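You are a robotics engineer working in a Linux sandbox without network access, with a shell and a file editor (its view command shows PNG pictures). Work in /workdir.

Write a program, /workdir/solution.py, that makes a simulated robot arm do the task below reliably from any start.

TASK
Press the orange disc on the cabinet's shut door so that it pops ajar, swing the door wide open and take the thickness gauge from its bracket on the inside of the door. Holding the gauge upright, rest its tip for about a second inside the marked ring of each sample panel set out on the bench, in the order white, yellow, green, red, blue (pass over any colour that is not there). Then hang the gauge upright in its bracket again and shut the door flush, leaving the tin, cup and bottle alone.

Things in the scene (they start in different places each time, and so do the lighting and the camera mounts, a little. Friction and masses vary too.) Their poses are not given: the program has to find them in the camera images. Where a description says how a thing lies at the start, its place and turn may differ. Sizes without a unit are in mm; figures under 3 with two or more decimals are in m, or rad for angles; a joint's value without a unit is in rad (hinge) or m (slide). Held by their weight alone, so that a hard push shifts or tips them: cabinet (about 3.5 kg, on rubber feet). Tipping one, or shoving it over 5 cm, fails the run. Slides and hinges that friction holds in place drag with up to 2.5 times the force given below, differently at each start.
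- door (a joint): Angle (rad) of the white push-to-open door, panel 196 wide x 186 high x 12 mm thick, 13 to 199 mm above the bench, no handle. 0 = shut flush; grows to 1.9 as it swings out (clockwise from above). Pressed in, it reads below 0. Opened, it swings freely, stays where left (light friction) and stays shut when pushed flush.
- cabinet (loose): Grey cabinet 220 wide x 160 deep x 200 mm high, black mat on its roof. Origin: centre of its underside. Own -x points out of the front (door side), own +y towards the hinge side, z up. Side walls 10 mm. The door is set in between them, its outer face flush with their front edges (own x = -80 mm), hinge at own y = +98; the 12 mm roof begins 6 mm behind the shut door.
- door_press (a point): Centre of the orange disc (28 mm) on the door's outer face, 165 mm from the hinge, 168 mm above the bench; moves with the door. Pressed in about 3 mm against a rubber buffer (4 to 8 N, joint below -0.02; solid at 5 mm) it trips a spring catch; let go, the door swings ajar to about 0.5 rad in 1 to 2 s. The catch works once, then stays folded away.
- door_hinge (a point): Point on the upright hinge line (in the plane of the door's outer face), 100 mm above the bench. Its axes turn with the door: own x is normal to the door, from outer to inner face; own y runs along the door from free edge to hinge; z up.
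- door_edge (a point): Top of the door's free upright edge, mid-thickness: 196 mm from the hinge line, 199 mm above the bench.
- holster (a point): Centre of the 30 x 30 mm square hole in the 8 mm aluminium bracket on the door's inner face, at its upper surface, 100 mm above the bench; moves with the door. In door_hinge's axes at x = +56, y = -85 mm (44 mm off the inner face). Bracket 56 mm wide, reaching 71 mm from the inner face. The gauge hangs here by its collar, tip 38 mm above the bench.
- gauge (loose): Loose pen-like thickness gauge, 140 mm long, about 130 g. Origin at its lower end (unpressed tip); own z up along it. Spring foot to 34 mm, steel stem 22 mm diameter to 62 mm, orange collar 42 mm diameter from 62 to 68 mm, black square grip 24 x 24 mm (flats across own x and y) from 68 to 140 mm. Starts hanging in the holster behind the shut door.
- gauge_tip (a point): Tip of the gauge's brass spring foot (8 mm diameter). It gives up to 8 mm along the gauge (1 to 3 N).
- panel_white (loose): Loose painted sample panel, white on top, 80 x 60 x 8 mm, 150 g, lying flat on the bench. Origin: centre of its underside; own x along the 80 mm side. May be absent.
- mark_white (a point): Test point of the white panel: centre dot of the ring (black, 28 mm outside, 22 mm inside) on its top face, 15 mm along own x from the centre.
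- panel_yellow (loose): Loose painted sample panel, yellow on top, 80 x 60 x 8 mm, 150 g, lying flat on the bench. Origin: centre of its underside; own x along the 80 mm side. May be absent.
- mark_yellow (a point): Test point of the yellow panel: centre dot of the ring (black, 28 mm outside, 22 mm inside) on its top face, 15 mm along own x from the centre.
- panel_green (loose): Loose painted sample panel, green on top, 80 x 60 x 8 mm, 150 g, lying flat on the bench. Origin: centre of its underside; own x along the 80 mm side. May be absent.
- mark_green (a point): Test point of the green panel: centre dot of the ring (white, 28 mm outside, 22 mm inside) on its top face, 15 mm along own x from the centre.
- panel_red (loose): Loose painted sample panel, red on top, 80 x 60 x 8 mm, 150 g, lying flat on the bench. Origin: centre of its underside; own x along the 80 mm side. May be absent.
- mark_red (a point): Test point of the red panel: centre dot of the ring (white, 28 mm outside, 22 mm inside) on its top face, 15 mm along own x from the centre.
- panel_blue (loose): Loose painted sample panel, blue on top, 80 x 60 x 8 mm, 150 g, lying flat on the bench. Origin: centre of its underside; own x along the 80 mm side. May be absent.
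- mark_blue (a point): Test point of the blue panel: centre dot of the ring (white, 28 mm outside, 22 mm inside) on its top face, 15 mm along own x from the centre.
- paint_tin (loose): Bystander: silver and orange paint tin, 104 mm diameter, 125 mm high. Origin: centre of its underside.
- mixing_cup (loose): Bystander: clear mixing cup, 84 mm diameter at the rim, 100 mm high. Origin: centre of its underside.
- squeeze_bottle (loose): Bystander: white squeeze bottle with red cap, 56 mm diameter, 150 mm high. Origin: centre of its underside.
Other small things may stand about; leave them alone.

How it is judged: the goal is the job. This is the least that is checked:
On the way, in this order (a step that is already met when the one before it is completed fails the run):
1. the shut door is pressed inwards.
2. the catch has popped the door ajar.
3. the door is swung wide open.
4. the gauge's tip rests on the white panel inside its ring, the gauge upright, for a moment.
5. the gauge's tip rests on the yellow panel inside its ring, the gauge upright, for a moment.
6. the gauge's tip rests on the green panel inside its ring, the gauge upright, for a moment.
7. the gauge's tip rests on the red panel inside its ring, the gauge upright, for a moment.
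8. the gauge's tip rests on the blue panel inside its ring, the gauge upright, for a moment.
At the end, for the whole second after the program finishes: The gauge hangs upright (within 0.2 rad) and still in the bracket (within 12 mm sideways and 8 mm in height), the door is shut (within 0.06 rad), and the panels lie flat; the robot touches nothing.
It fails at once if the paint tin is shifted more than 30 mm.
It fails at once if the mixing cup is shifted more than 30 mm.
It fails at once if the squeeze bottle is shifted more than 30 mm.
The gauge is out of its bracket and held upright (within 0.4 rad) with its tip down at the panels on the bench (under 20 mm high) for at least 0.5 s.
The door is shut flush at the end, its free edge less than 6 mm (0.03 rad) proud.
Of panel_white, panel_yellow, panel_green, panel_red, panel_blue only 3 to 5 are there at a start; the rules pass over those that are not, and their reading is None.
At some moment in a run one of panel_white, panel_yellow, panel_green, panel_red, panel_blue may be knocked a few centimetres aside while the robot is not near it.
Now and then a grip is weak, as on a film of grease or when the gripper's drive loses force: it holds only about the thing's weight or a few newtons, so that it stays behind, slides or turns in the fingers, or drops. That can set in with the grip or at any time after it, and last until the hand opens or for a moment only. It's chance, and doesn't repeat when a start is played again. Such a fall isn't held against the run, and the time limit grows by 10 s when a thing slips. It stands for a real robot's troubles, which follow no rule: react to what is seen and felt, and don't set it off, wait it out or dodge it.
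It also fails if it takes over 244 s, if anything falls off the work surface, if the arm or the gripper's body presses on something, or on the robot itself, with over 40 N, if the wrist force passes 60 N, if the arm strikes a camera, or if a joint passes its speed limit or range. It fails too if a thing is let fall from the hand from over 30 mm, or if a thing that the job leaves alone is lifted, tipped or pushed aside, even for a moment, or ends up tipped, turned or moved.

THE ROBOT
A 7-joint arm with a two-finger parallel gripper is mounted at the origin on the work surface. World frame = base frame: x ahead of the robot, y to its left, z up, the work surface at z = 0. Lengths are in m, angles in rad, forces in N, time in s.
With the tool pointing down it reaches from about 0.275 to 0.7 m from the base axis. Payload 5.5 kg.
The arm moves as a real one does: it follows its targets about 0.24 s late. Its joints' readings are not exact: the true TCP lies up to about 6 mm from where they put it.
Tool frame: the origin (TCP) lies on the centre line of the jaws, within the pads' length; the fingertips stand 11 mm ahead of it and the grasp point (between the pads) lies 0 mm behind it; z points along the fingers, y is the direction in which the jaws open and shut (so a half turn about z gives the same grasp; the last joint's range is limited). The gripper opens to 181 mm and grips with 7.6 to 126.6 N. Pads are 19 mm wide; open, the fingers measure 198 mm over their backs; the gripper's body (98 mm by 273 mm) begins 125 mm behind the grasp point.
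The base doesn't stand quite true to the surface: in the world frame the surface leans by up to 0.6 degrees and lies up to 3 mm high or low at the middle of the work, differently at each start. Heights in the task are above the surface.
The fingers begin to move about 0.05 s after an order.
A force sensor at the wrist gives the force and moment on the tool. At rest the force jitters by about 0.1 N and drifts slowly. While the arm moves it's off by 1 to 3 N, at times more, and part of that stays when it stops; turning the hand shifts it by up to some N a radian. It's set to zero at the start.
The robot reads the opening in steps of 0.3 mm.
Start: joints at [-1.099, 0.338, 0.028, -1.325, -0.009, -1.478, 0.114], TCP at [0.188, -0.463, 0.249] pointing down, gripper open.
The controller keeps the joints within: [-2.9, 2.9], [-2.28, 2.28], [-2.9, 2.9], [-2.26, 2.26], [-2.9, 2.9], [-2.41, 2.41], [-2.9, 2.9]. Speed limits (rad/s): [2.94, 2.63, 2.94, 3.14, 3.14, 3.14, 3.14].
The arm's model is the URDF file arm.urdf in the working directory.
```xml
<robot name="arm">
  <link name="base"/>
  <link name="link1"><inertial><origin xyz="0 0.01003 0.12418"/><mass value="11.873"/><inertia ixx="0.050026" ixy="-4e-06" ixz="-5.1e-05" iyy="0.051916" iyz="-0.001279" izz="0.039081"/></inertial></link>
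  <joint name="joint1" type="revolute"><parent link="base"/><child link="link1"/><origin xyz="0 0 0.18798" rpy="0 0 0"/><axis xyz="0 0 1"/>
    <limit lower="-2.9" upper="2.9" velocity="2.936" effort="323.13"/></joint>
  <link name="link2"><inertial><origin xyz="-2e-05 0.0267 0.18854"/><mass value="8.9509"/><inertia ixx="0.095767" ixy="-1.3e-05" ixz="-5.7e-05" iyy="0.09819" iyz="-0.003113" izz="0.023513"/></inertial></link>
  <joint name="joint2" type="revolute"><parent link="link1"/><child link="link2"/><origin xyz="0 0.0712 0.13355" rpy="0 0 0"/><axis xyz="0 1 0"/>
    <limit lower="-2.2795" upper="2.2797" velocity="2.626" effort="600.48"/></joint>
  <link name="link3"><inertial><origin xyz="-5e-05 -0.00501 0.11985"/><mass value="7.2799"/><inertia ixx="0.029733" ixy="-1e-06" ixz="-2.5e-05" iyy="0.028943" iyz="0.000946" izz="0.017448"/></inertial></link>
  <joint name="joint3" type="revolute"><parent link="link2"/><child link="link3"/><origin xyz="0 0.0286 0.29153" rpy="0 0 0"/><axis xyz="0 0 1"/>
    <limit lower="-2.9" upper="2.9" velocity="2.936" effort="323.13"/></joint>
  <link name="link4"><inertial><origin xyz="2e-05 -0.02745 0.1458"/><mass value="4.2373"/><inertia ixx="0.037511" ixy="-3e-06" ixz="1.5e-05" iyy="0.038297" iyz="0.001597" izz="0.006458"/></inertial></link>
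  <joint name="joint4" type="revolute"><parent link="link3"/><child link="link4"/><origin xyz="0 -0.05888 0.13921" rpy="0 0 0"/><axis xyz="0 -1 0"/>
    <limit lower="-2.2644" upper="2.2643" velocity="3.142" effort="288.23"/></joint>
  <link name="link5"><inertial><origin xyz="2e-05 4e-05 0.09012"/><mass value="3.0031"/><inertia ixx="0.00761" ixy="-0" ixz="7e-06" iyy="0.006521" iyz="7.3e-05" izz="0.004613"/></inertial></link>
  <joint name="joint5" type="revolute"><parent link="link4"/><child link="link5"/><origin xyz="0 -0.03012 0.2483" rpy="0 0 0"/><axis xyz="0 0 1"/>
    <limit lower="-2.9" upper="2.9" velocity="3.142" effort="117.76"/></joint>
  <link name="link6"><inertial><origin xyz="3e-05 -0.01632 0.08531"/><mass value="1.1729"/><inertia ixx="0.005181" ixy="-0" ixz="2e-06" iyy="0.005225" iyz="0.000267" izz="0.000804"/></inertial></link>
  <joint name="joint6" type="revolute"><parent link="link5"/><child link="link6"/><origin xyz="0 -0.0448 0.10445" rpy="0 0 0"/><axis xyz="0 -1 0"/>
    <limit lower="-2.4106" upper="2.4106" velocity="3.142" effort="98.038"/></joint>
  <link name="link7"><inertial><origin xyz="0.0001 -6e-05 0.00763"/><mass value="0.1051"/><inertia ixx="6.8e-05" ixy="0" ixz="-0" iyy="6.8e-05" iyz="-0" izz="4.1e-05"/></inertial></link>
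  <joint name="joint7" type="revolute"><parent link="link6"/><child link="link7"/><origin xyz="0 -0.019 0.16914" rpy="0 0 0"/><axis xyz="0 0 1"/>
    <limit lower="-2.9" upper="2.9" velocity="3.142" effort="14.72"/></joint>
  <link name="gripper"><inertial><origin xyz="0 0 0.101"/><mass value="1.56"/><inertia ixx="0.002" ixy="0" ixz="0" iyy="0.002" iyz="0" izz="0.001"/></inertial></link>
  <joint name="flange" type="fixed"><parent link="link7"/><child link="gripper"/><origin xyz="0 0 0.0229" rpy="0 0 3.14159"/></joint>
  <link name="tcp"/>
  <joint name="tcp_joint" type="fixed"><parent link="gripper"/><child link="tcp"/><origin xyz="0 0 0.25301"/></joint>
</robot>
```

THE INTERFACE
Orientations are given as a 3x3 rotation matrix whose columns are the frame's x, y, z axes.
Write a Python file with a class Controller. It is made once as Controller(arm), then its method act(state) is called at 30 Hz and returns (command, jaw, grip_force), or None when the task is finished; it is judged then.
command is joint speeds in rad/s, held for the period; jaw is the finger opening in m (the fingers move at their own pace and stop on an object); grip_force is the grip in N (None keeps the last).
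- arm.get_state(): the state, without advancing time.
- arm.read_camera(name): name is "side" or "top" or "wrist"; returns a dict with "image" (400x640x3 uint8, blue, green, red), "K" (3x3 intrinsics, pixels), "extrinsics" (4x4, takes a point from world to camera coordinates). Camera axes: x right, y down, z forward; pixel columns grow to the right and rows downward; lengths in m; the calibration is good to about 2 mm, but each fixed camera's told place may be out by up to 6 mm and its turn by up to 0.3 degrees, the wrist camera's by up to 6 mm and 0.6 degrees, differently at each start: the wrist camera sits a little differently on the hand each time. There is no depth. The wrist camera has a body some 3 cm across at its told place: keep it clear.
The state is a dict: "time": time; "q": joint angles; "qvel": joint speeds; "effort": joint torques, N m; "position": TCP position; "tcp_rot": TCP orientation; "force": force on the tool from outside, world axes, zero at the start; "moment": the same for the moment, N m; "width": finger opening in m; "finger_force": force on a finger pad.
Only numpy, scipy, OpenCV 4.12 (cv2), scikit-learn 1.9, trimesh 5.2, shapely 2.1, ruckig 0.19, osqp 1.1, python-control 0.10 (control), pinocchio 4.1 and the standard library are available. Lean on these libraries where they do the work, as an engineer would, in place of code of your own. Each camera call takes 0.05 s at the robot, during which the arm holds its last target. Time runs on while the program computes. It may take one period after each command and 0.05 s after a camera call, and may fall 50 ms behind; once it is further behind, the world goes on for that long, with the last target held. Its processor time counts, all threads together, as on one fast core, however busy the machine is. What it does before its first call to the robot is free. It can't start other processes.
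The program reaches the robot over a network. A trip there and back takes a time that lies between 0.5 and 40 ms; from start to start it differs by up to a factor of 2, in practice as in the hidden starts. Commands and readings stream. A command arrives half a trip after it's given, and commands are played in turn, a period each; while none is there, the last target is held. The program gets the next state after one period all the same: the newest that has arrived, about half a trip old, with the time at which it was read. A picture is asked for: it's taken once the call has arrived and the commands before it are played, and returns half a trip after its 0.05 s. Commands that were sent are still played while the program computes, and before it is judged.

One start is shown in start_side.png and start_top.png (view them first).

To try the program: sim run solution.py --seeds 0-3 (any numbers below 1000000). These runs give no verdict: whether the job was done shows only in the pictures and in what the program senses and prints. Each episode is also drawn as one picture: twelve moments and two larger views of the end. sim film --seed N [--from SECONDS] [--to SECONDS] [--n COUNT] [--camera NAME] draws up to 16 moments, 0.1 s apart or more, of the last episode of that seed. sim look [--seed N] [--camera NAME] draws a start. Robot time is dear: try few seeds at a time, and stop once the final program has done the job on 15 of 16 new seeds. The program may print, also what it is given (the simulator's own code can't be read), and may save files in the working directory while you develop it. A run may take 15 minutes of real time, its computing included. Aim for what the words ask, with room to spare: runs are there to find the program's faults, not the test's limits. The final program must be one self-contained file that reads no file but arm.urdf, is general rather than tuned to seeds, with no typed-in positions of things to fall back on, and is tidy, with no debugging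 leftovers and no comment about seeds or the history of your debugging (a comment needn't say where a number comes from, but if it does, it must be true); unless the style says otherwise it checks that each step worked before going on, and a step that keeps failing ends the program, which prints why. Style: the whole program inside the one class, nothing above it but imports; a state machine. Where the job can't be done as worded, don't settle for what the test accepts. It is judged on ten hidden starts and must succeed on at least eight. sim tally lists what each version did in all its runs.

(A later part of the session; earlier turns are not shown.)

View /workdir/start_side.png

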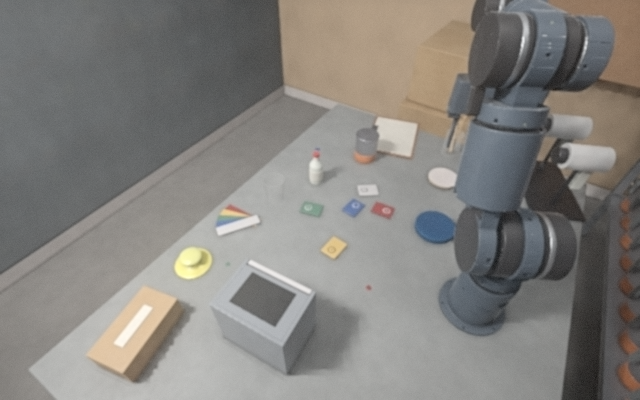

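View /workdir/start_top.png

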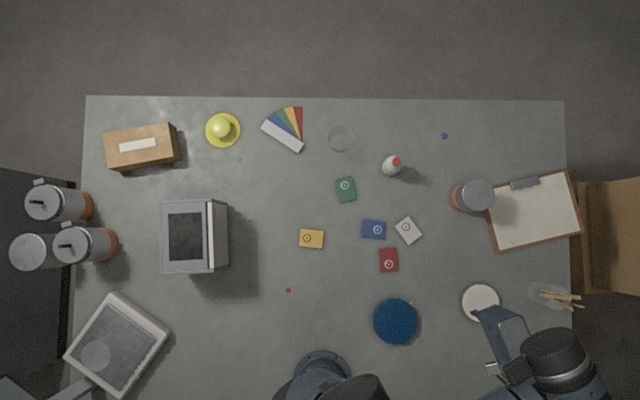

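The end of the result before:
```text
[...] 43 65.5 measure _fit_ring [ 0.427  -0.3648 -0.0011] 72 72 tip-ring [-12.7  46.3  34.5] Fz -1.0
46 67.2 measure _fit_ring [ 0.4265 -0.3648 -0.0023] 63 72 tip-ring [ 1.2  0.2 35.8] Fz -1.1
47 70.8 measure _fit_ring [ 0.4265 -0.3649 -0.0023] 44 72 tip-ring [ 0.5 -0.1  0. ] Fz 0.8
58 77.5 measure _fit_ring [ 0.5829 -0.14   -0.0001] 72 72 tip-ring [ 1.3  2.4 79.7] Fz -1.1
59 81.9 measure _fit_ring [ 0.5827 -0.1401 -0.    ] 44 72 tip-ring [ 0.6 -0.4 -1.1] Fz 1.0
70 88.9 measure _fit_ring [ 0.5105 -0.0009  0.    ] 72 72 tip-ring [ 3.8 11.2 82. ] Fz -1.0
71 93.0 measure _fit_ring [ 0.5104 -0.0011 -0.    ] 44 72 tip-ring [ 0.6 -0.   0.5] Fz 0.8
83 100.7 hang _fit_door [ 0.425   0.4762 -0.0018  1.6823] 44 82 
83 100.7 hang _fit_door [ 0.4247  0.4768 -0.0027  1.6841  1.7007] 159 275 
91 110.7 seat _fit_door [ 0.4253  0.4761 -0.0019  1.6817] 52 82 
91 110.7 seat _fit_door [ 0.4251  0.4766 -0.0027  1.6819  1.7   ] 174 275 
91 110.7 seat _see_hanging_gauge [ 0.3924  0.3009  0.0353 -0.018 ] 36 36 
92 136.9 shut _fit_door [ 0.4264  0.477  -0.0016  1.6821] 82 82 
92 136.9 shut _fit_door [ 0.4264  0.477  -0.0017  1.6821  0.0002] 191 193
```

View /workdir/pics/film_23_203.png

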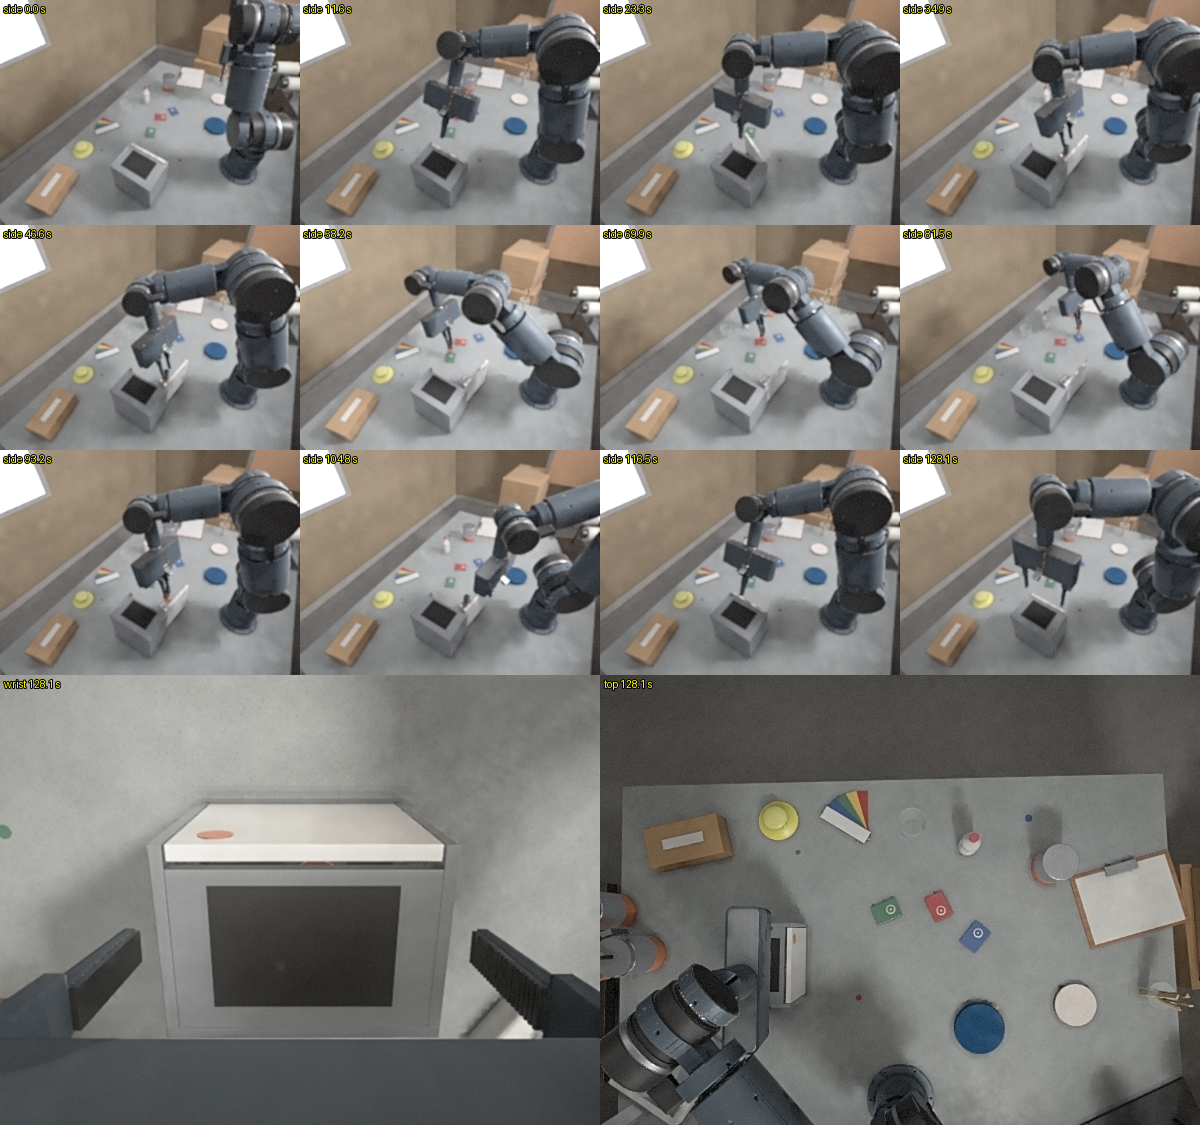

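```bash
cd /workdir && sim run solution.py --seeds 204-207
```

```text
seed 204: ran (132.18 s, 0.52 s of it while the program computed)
  peaks (forces smoothed over 0.04 s; joint_speed as a share of its limit): {'wrist_N': 9.31, 'joint_speed': 0.44}
  printed:
    Panels: white, yellow, green, red, blue
    Done: the panels are gauged, the gauge hangs in its bracket and the door is shut.
seed 205: ran (115.25 s, 0.88 s of it while the program computed)
  peaks (forces smoothed over 0.04 s; joint_speed as a share of its limit): {'wrist_N': 8.9, 'joint_speed': 0.5}
  printed:
    Panels: yellow, red, blue
    Done: the panels are gauged, the gauge hangs in its bracket and the door is shut.
seed 206: ran (126.37 s, 0.62 s of it while the program computed)
  peaks (forces smoothed over 0.04 s; joint_speed as a share of its limit): {'wrist_N': 8.72, 'joint_speed': 0.44}
  printed:
    Panels: white, yellow, green, red
    Done: the panels are gauged, the gauge hangs in its bracket and the door is shut.
seed 207: ran (134.82 s, 0.93 s of it while the program computed)
  peaks (forces smoothed over 0.04 s; joint_speed as a share of its limit): {'wrist_N': 9.16, 'joint_speed': 0.45}
  printed:
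    Panels: white, yellow, green, red, blue
    Done: the panels are gauged, the gauge hangs in its bracket and the door is shut.
seed 204 drawn, picture: /workdir/pics/film_28_204.png
seed 205 drawn, picture: /workdir/pics/film_28_205.png
seed 206 drawn, picture: /workdir/pics/film_28_206.png
seed 207 drawn, picture: /workdir/pics/film_28_207.png
4 run
```

```bash
cd /workdir && cat > ends.py <<'EOF'
import cv2,sys,glob,os,numpy as np
ims=[]
for s in sys.argv[1:]:
    f=max(glob.glob(f'pics/film_*_{s}.png'),key=os.path.getmtime); im=cv2.imread(f)[675:]; im=np.hstack([im[60:360,100:500],im[90:390,700:1100]]).copy()
    cv2.putText(im,s,(5,20),0,.7,(0,255,255),2); ims.append(im)
if len(ims)%2: ims.append(ims[0]*0)
cv2.imwrite('m0.png',np.vstack([np.hstack(ims[i:i+2]) for i in range(0,len(ims),2)]))
EOF
sim run solution.py --seeds 208-211; python3 ends.py 204 205 206 207 208 209 210 211
```

View /workdir/m0.png

```text
seed 208: ran (146.51 s, 1.23 s of it while the program computed)
  peaks (forces smoothed over 0.04 s; joint_speed as a share of its limit): {'wrist_N': 9.13, 'joint_speed': 0.41}
  printed:
    Panels: white, yellow, green, red, blue
    Done: the panels are gauged, the gauge hangs in its bracket and the door is shut.
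seed 209: ran (113.03 s, 0.72 s of it while the program computed)
  peaks (forces smoothed over 0.04 s; joint_speed as a share of its limit): {'wrist_N': 8.68, 'joint_speed': 0.51}
  printed:
    Panels: yellow, green, blue
    Done: the panels are gauged, the gauge hangs in its bracket and the door is shut.
seed 210: ran (133.31 s, 0.62 s of it while the program computed)
  peaks (forces smoothed over 0.04 s; joint_speed as a share of its limit): {'wrist_N': 8.85, 'joint_speed': 0.39}
  printed:
    Panels: white, yellow, green, red, blue
    Done: the panels are gauged, the gauge hangs in its bracket and the door is shut.
seed 211: ran (117.99 s, 0.53 s of it while the program computed)
  peaks (forces smoothed over 0.04 s; joint_speed as a share of its limit): {'wrist_N': 8.95, 'joint_speed': 0.36}
  printed:
    Panels: white, yellow, red
    Done: the panels are gauged, the gauge hangs in its bracket and the door is shut.
seed 208 drawn, picture: /workdir/pics/film_32_208.png
seed 209 drawn, picture: /workdir/pics/film_32_209.png
seed 210 drawn, picture: /workdir/pics/film_32_210.png
seed 211 drawn, picture: /workdir/pics/film_32_211.png
4 run
```

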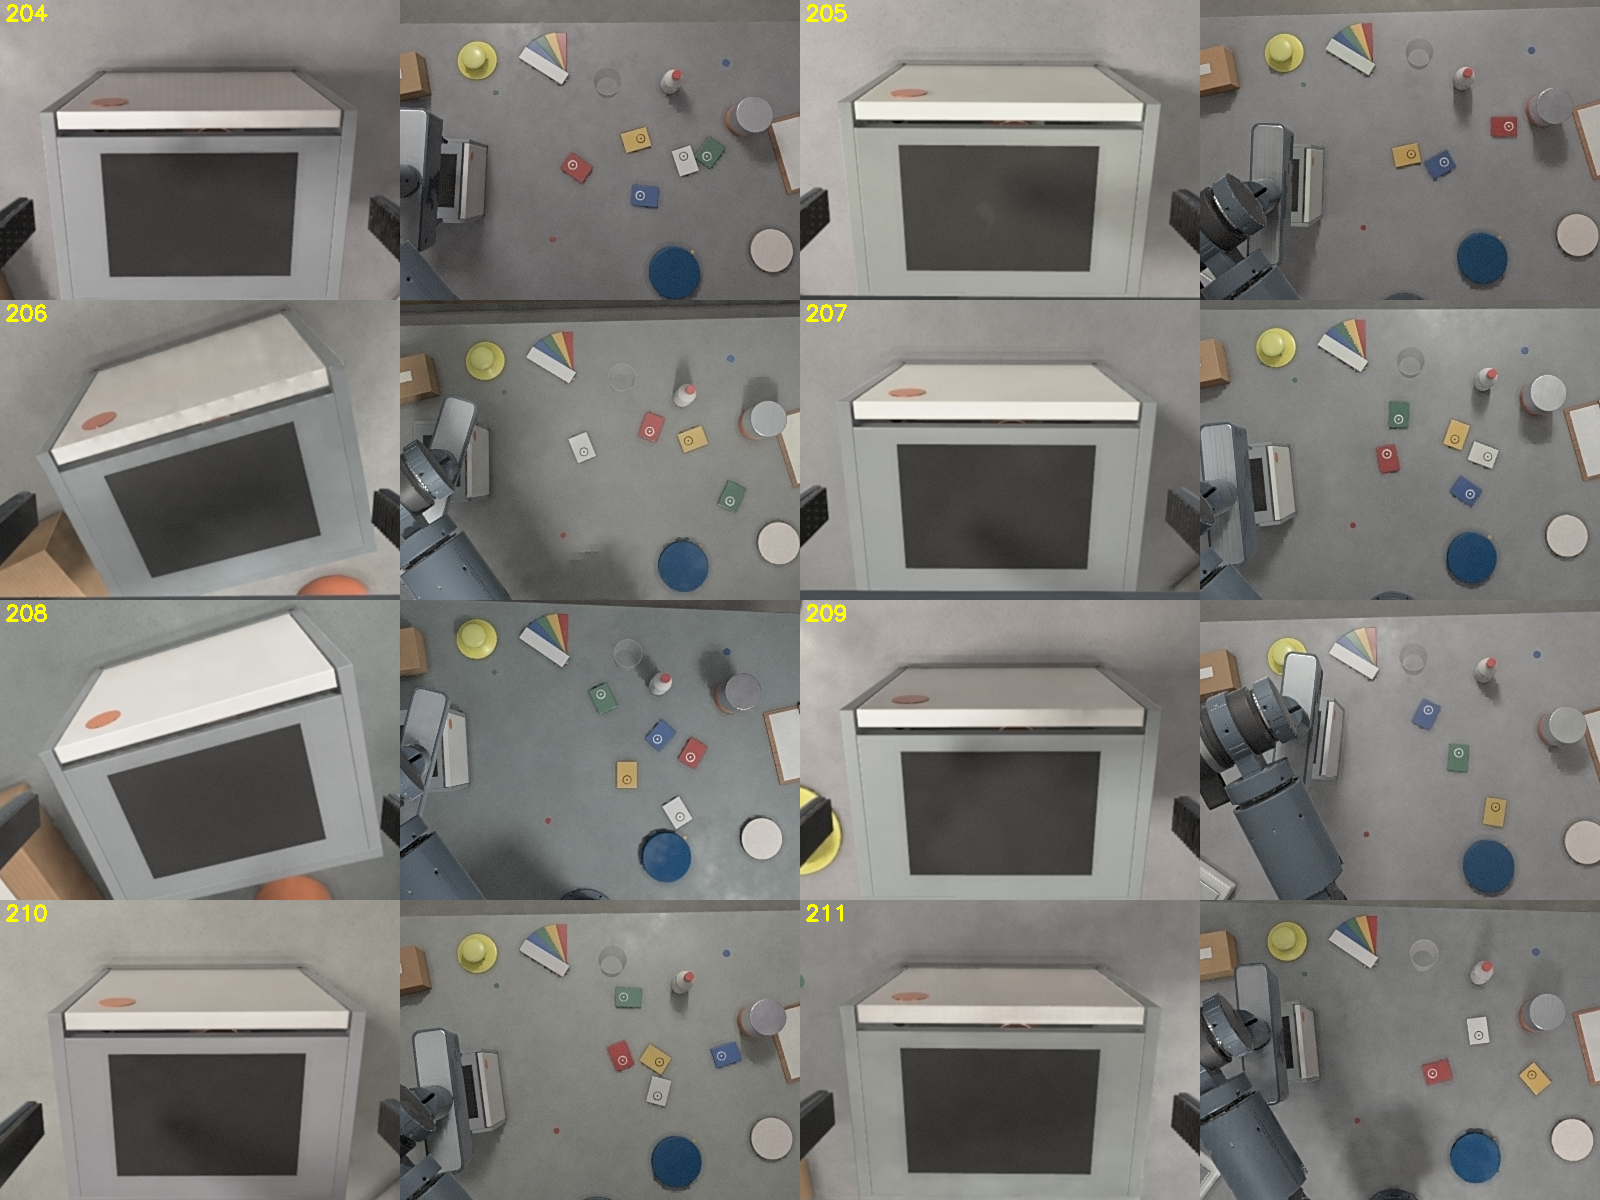

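```bash
cd /workdir && sim run solution.py --seeds 212-215 | grep -v drawn
```

```text
seed 212: ran (130.36 s, 0.93 s of it while the program computed)
  peaks (forces smoothed over 0.04 s; joint_speed as a share of its limit): {'wrist_N': 8.86, 'joint_speed': 0.44}
  printed:
    Panels: white, yellow, green, red
    39.2 s: the gauge has slipped in the fingers
    Done: the panels are gauged, the gauge hangs in its bracket and the door is shut.
seed 213: ran (121.45 s, 0.84 s of it while the program computed)
  peaks (forces smoothed over 0.04 s; joint_speed as a share of its limit): {'wrist_N': 8.93, 'joint_speed': 0.42}
  printed:
    Panels: white, yellow, red, blue
    Done: the panels are gauged, the gauge hangs in its bracket and the door is shut.
seed 214: ran (140.33 s, 1.36 s of it while the program computed)
  peaks (forces smoothed over 0.04 s; joint_speed as a share of its limit): {'wrist_N': 8.62, 'joint_speed': 0.35}
  printed:
    Panels: white, yellow, red, blue
    40.2 s: the gauge has slipped in the fingers
    Done: the panels are gauged, the gauge hangs in its bracket and the door is shut.
seed 215: ran (131.54 s, 0.47 s of it while the program computed)
  peaks (forces smoothed over 0.04 s; joint_speed as a share of its limit): {'wrist_N': 8.79, 'joint_speed': 0.4}
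  printed:
    Panels: white, yellow, green, red, blue
    Done: the panels are gauged, the gauge hangs in its bracket and the door is shut.
4 run
```

```bash
cd /workdir && sim run solution.py --seeds 216-219 | grep -v drawn; python3 ends.py 212 213 214 215 216 217 218 219; sim film --seed 214 --from 37 --to 56 --n 12 --camera wrist; sim tally | tail -4
```

View /workdir/m0.png

```text
seed 216: ran (127.61 s, 1.01 s of it while the program computed)
  peaks (forces smoothed over 0.04 s; joint_speed as a share of its limit): {'wrist_N': 8.87, 'joint_speed': 0.39}
  printed:
    Panels: white, yellow, green, blue
    Done: the panels are gauged, the gauge hangs in its bracket and the door is shut.
seed 217: ran (140.26 s, 0.63 s of it while the program computed)
  peaks (forces smoothed over 0.04 s; joint_speed as a share of its limit): {'wrist_N': 8.32, 'joint_speed': 0.39}
  printed:
    Panels: white, yellow, green, red, blue
    Done: the panels are gauged, the gauge hangs in its bracket and the door is shut.
seed 218: ran (134.24 s, 0.58 s of it while the program computed)
  peaks (forces smoothed over 0.04 s; joint_speed as a share of its limit): {'wrist_N': 8.87, 'joint_speed': 0.42}
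  printed:
    Panels: white, yellow, green, red, blue
    Done: the panels are gauged, the gauge hangs in its bracket and the door is shut.
seed 219: ran (147.13 s, 1.14 s of it while the program computed)
  peaks (forces smoothed over 0.04 s; joint_speed as a share of its limit): {'wrist_N': 8.98, 'joint_speed': 0.4}
  printed:
    Panels: white, yellow, green, red, blue
    Done: the panels are gauged, the gauge hangs in its bracket and the door is shut.
4 run
picture: /workdir/pics/part_5_214.png
version 8, slide.py: 3 runs, on seeds 8-9; peak wrist force 41 N, highest fall 56 mm, largest shift of a thing to be left alone 0 mm
version 9, drop2.py: 1 runs, on seeds 10; peak wrist force 9 N, highest fall 90 mm, largest shift of a thing to be left alone 0 mm
version 10, solution.py: 4 runs, on seeds 200-203; peak wrist force 9 N, highest fall 0 mm, largest shift of a thing to be left alone 0 mm
version 11, solution.py as it stands: 16 runs, on seeds 204-219; peak wrist force 9 N, highest fall 0 mm, largest shift of a thing to be left alone 0 mm
```

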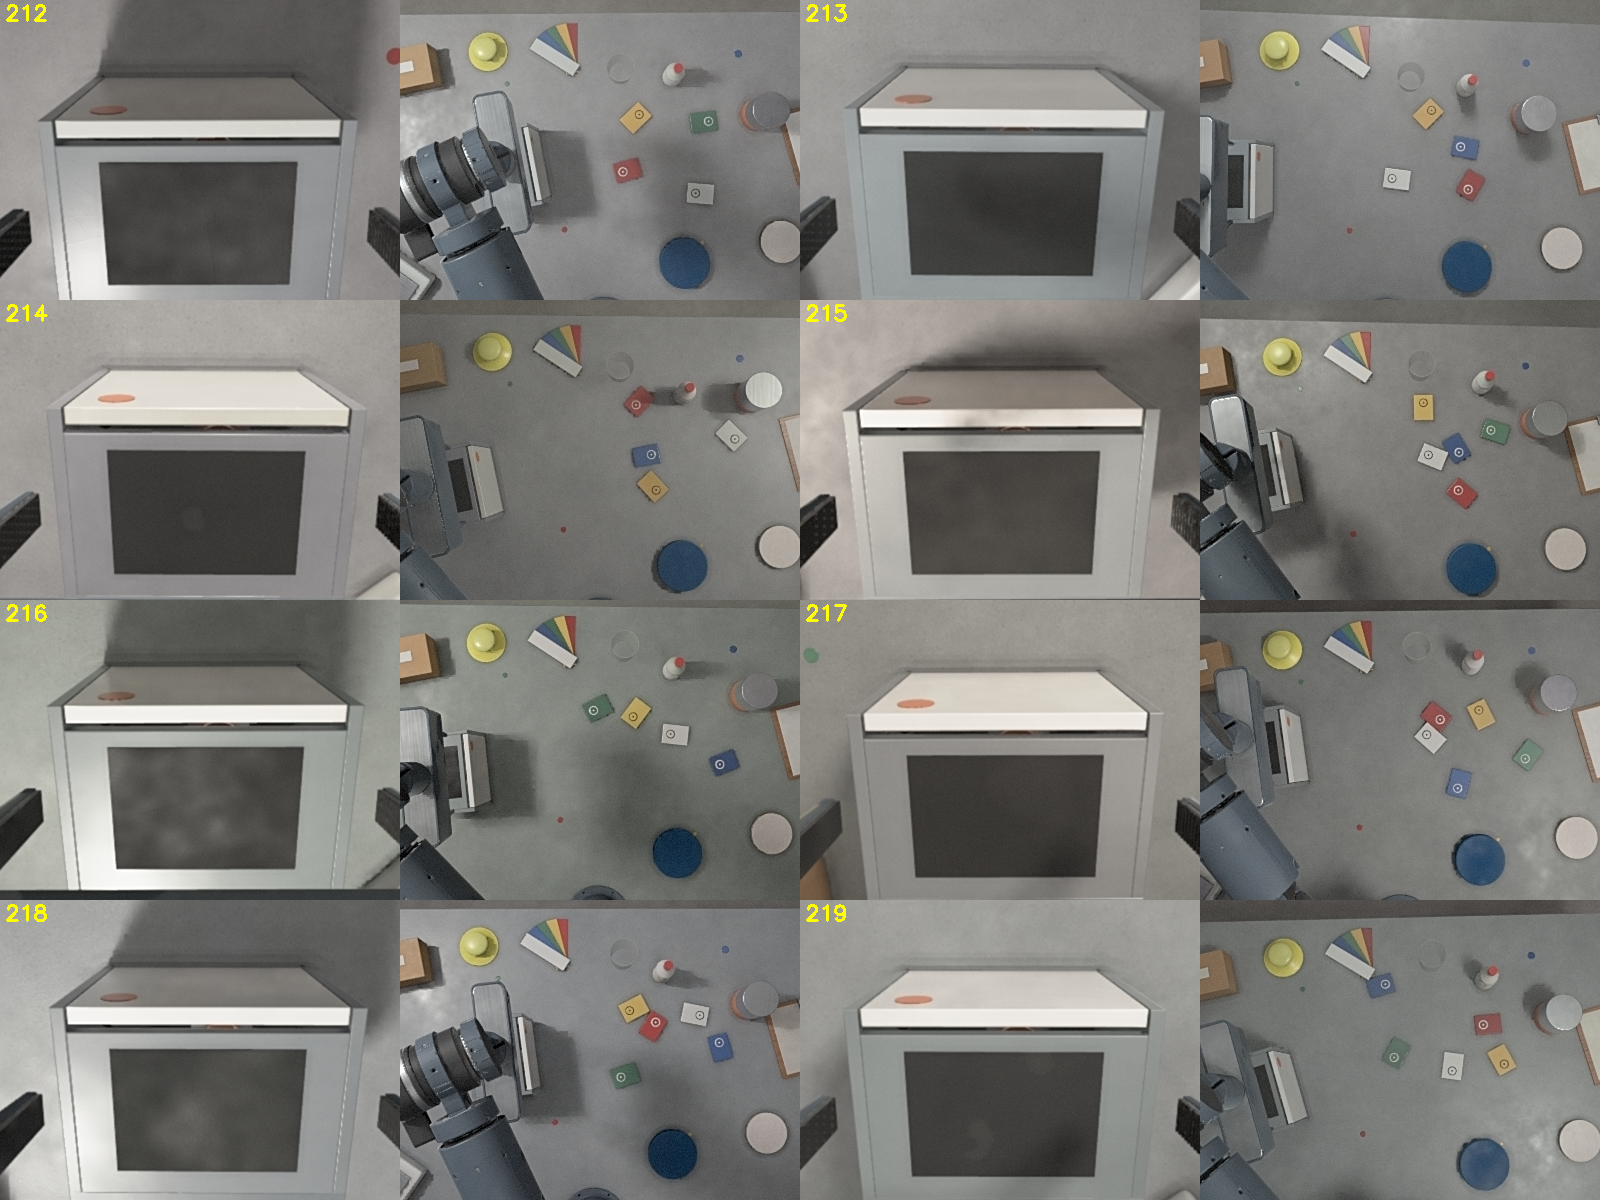

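View /workdir/pics/part_5_214.png

```bash
cd /workdir && sim film --seed 219 --from 46 --to 112 --n 16 --camera wrist; python3 - <<'EOF'
import ast,re
src=open('solution.py').read(); t=ast.parse(src)
print([type(n).__name__ for n in t.body], len(src.splitlines()))
cls=t.body[-1]
for n in cls.body:
    names=[n.name] if isinstance(n,ast.FunctionDef) else [x.id for tt in getattr(n,'targets',[]) for x in ast.walk(tt) if isinstance(x,ast.Name)]
    for k in names:
        if len(re.findall(r'\b'+k+r'\b',src))<2: print('unused',k)
EOF
grep -n -i 'seed\|debug\|todo:\|open(' solution.py; sim tally
```

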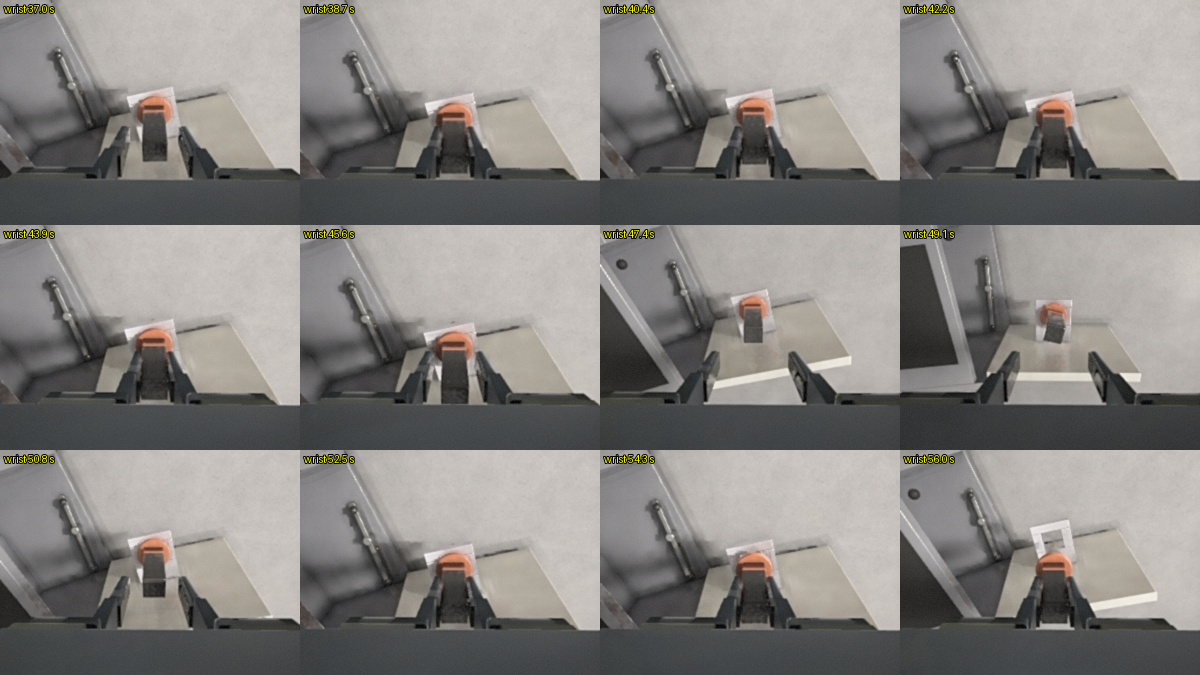

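```text
picture: /workdir/pics/part_6_219.png
['ImportFrom', 'ImportFrom', 'ImportFrom', 'Import', 'Import', 'Import', 'ImportFrom', 'ImportFrom', 'ImportFrom', 'ClassDef'] 1327
unused __init__
unused act
205:    def swing_open(self):
version 1, probe.py: 2 runs, on seeds 0-1; peak wrist force 0 N, highest fall 0 mm, largest shift of a thing to be left alone 0 mm
version 2, ex1.py: 1 runs, on seeds 0; peak wrist force 9 N, highest fall 0 mm, largest shift of a thing to be left alone 0 mm
version 3, ex2.py: 1 runs, on seeds 3; peak wrist force 9 N, highest fall 0 mm, largest shift of a thing to be left alone 0 mm
version 4, dev.py: 2 runs, on seeds 4-5; peak wrist force 10 N, highest fall 0 mm, largest shift of a thing to be left alone 0 mm
version 5, drop.py: 3 runs, on seeds 6-7; peak wrist force 41 N, highest fall 34 mm, largest shift of a thing to be left alone 5 mm
version 6, drop.py: 2 runs, on seeds 7; peak wrist force 67 N, highest fall 27 mm, largest shift of a thing to be left alone 6 mm
version 7, dev.py: 5 runs, on seeds 100-103,201; peak wrist force 9 N, highest fall 0 mm, largest shift of a thing to be left alone 0 mm
version 8, slide.py: 3 runs, on seeds 8-9; peak wrist force 41 N, highest fall 56 mm, largest shift of a thing to be left alone 0 mm
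version 9, drop2.py: 1 runs, on seeds 10; peak wrist force 9 N, highest fall 90 mm, largest shift of a thing to be left alone 0 mm
version 10, solution.py: 4 runs, on seeds 200-203; peak wrist force 9 N, highest fall 0 mm, largest shift of a thing to be left alone 0 mm
version 11, solution.py as it stands: 16 runs, on seeds 204-219; peak wrist force 9 N, highest fall 0 mm, largest shift of a thing to be left alone 0 mm
```

View /workdir/pics/part_6_219.png

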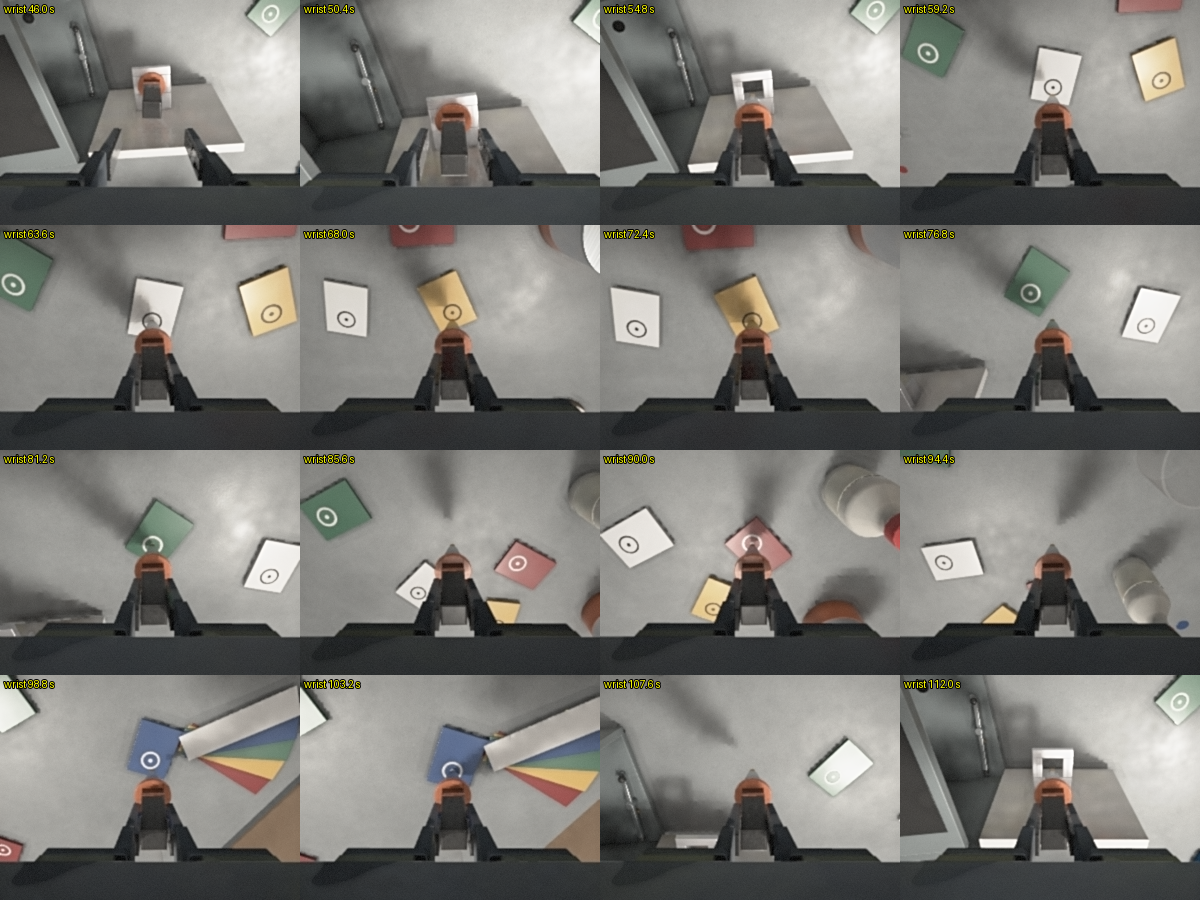

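```bash
cd /workdir && sim film --seed 219 --from 32 --to 48 --n 8 --camera wrist; sim film --seed 208 --from 32 --to 56 --n 8 --camera wrist; python3 -c "
import cv2,numpy as np,glob,os
f=[max(glob.glob(f'pics/part_*_{s}.png'),key=os.path.getmtime) for s in (219,208)]
cv2.imwrite('m0.png',np.vstack([cv2.resize(cv2.imread(x),(1000,750)) for x in f]))"
```

View /workdir/m0.png

```text
picture: /workdir/pics/part_7_219.png
picture: /workdir/pics/part_8_208.png
```

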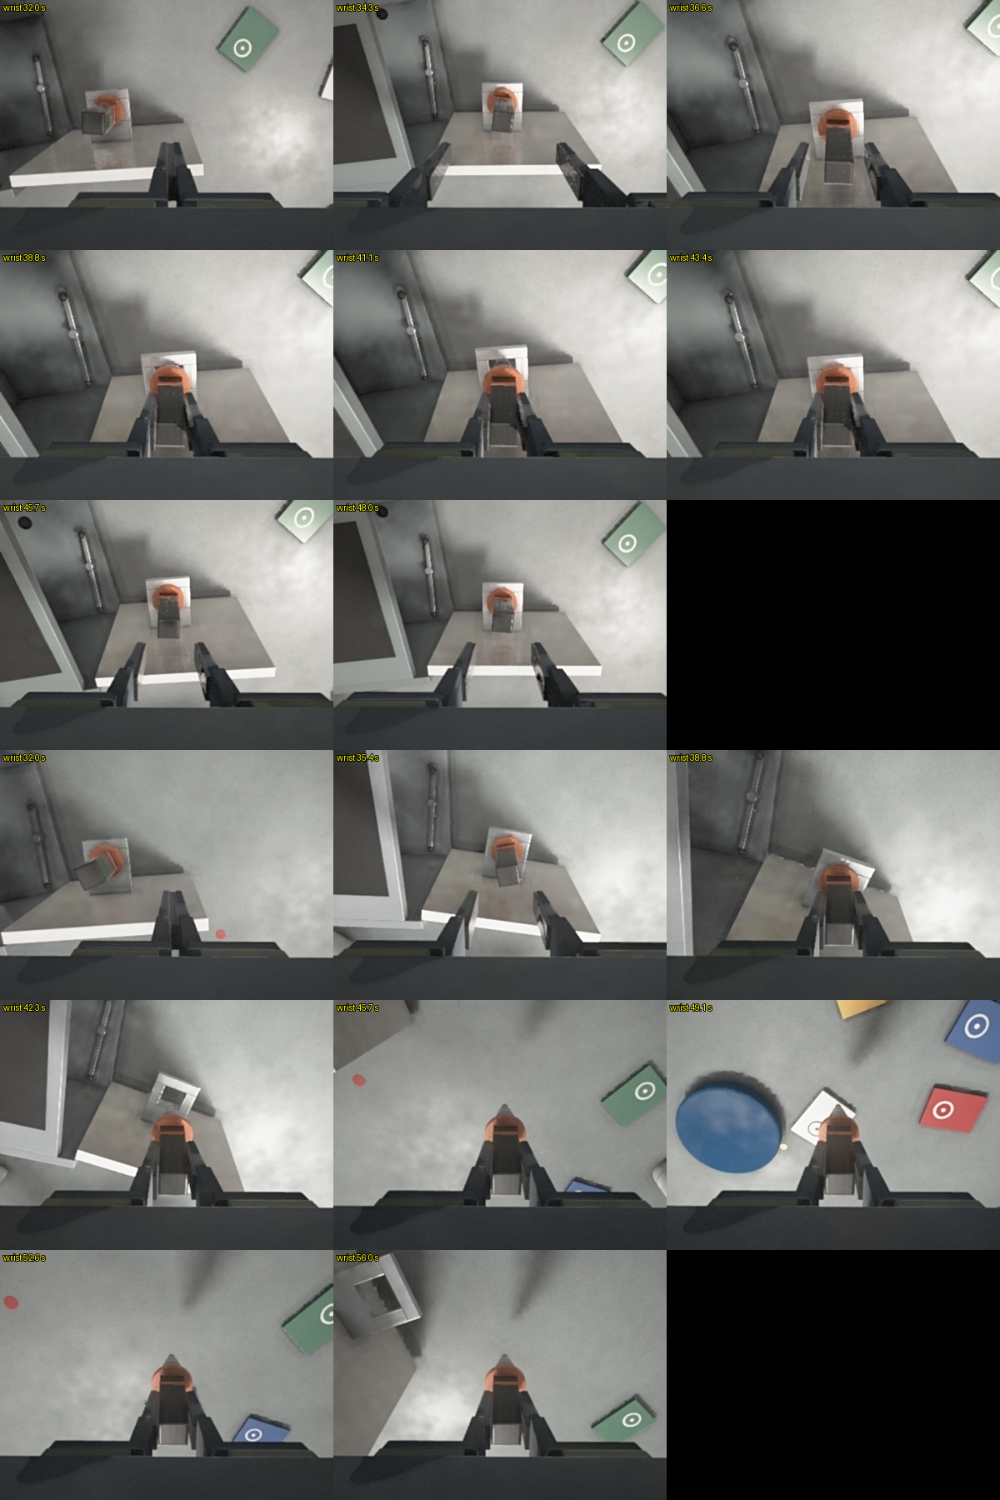

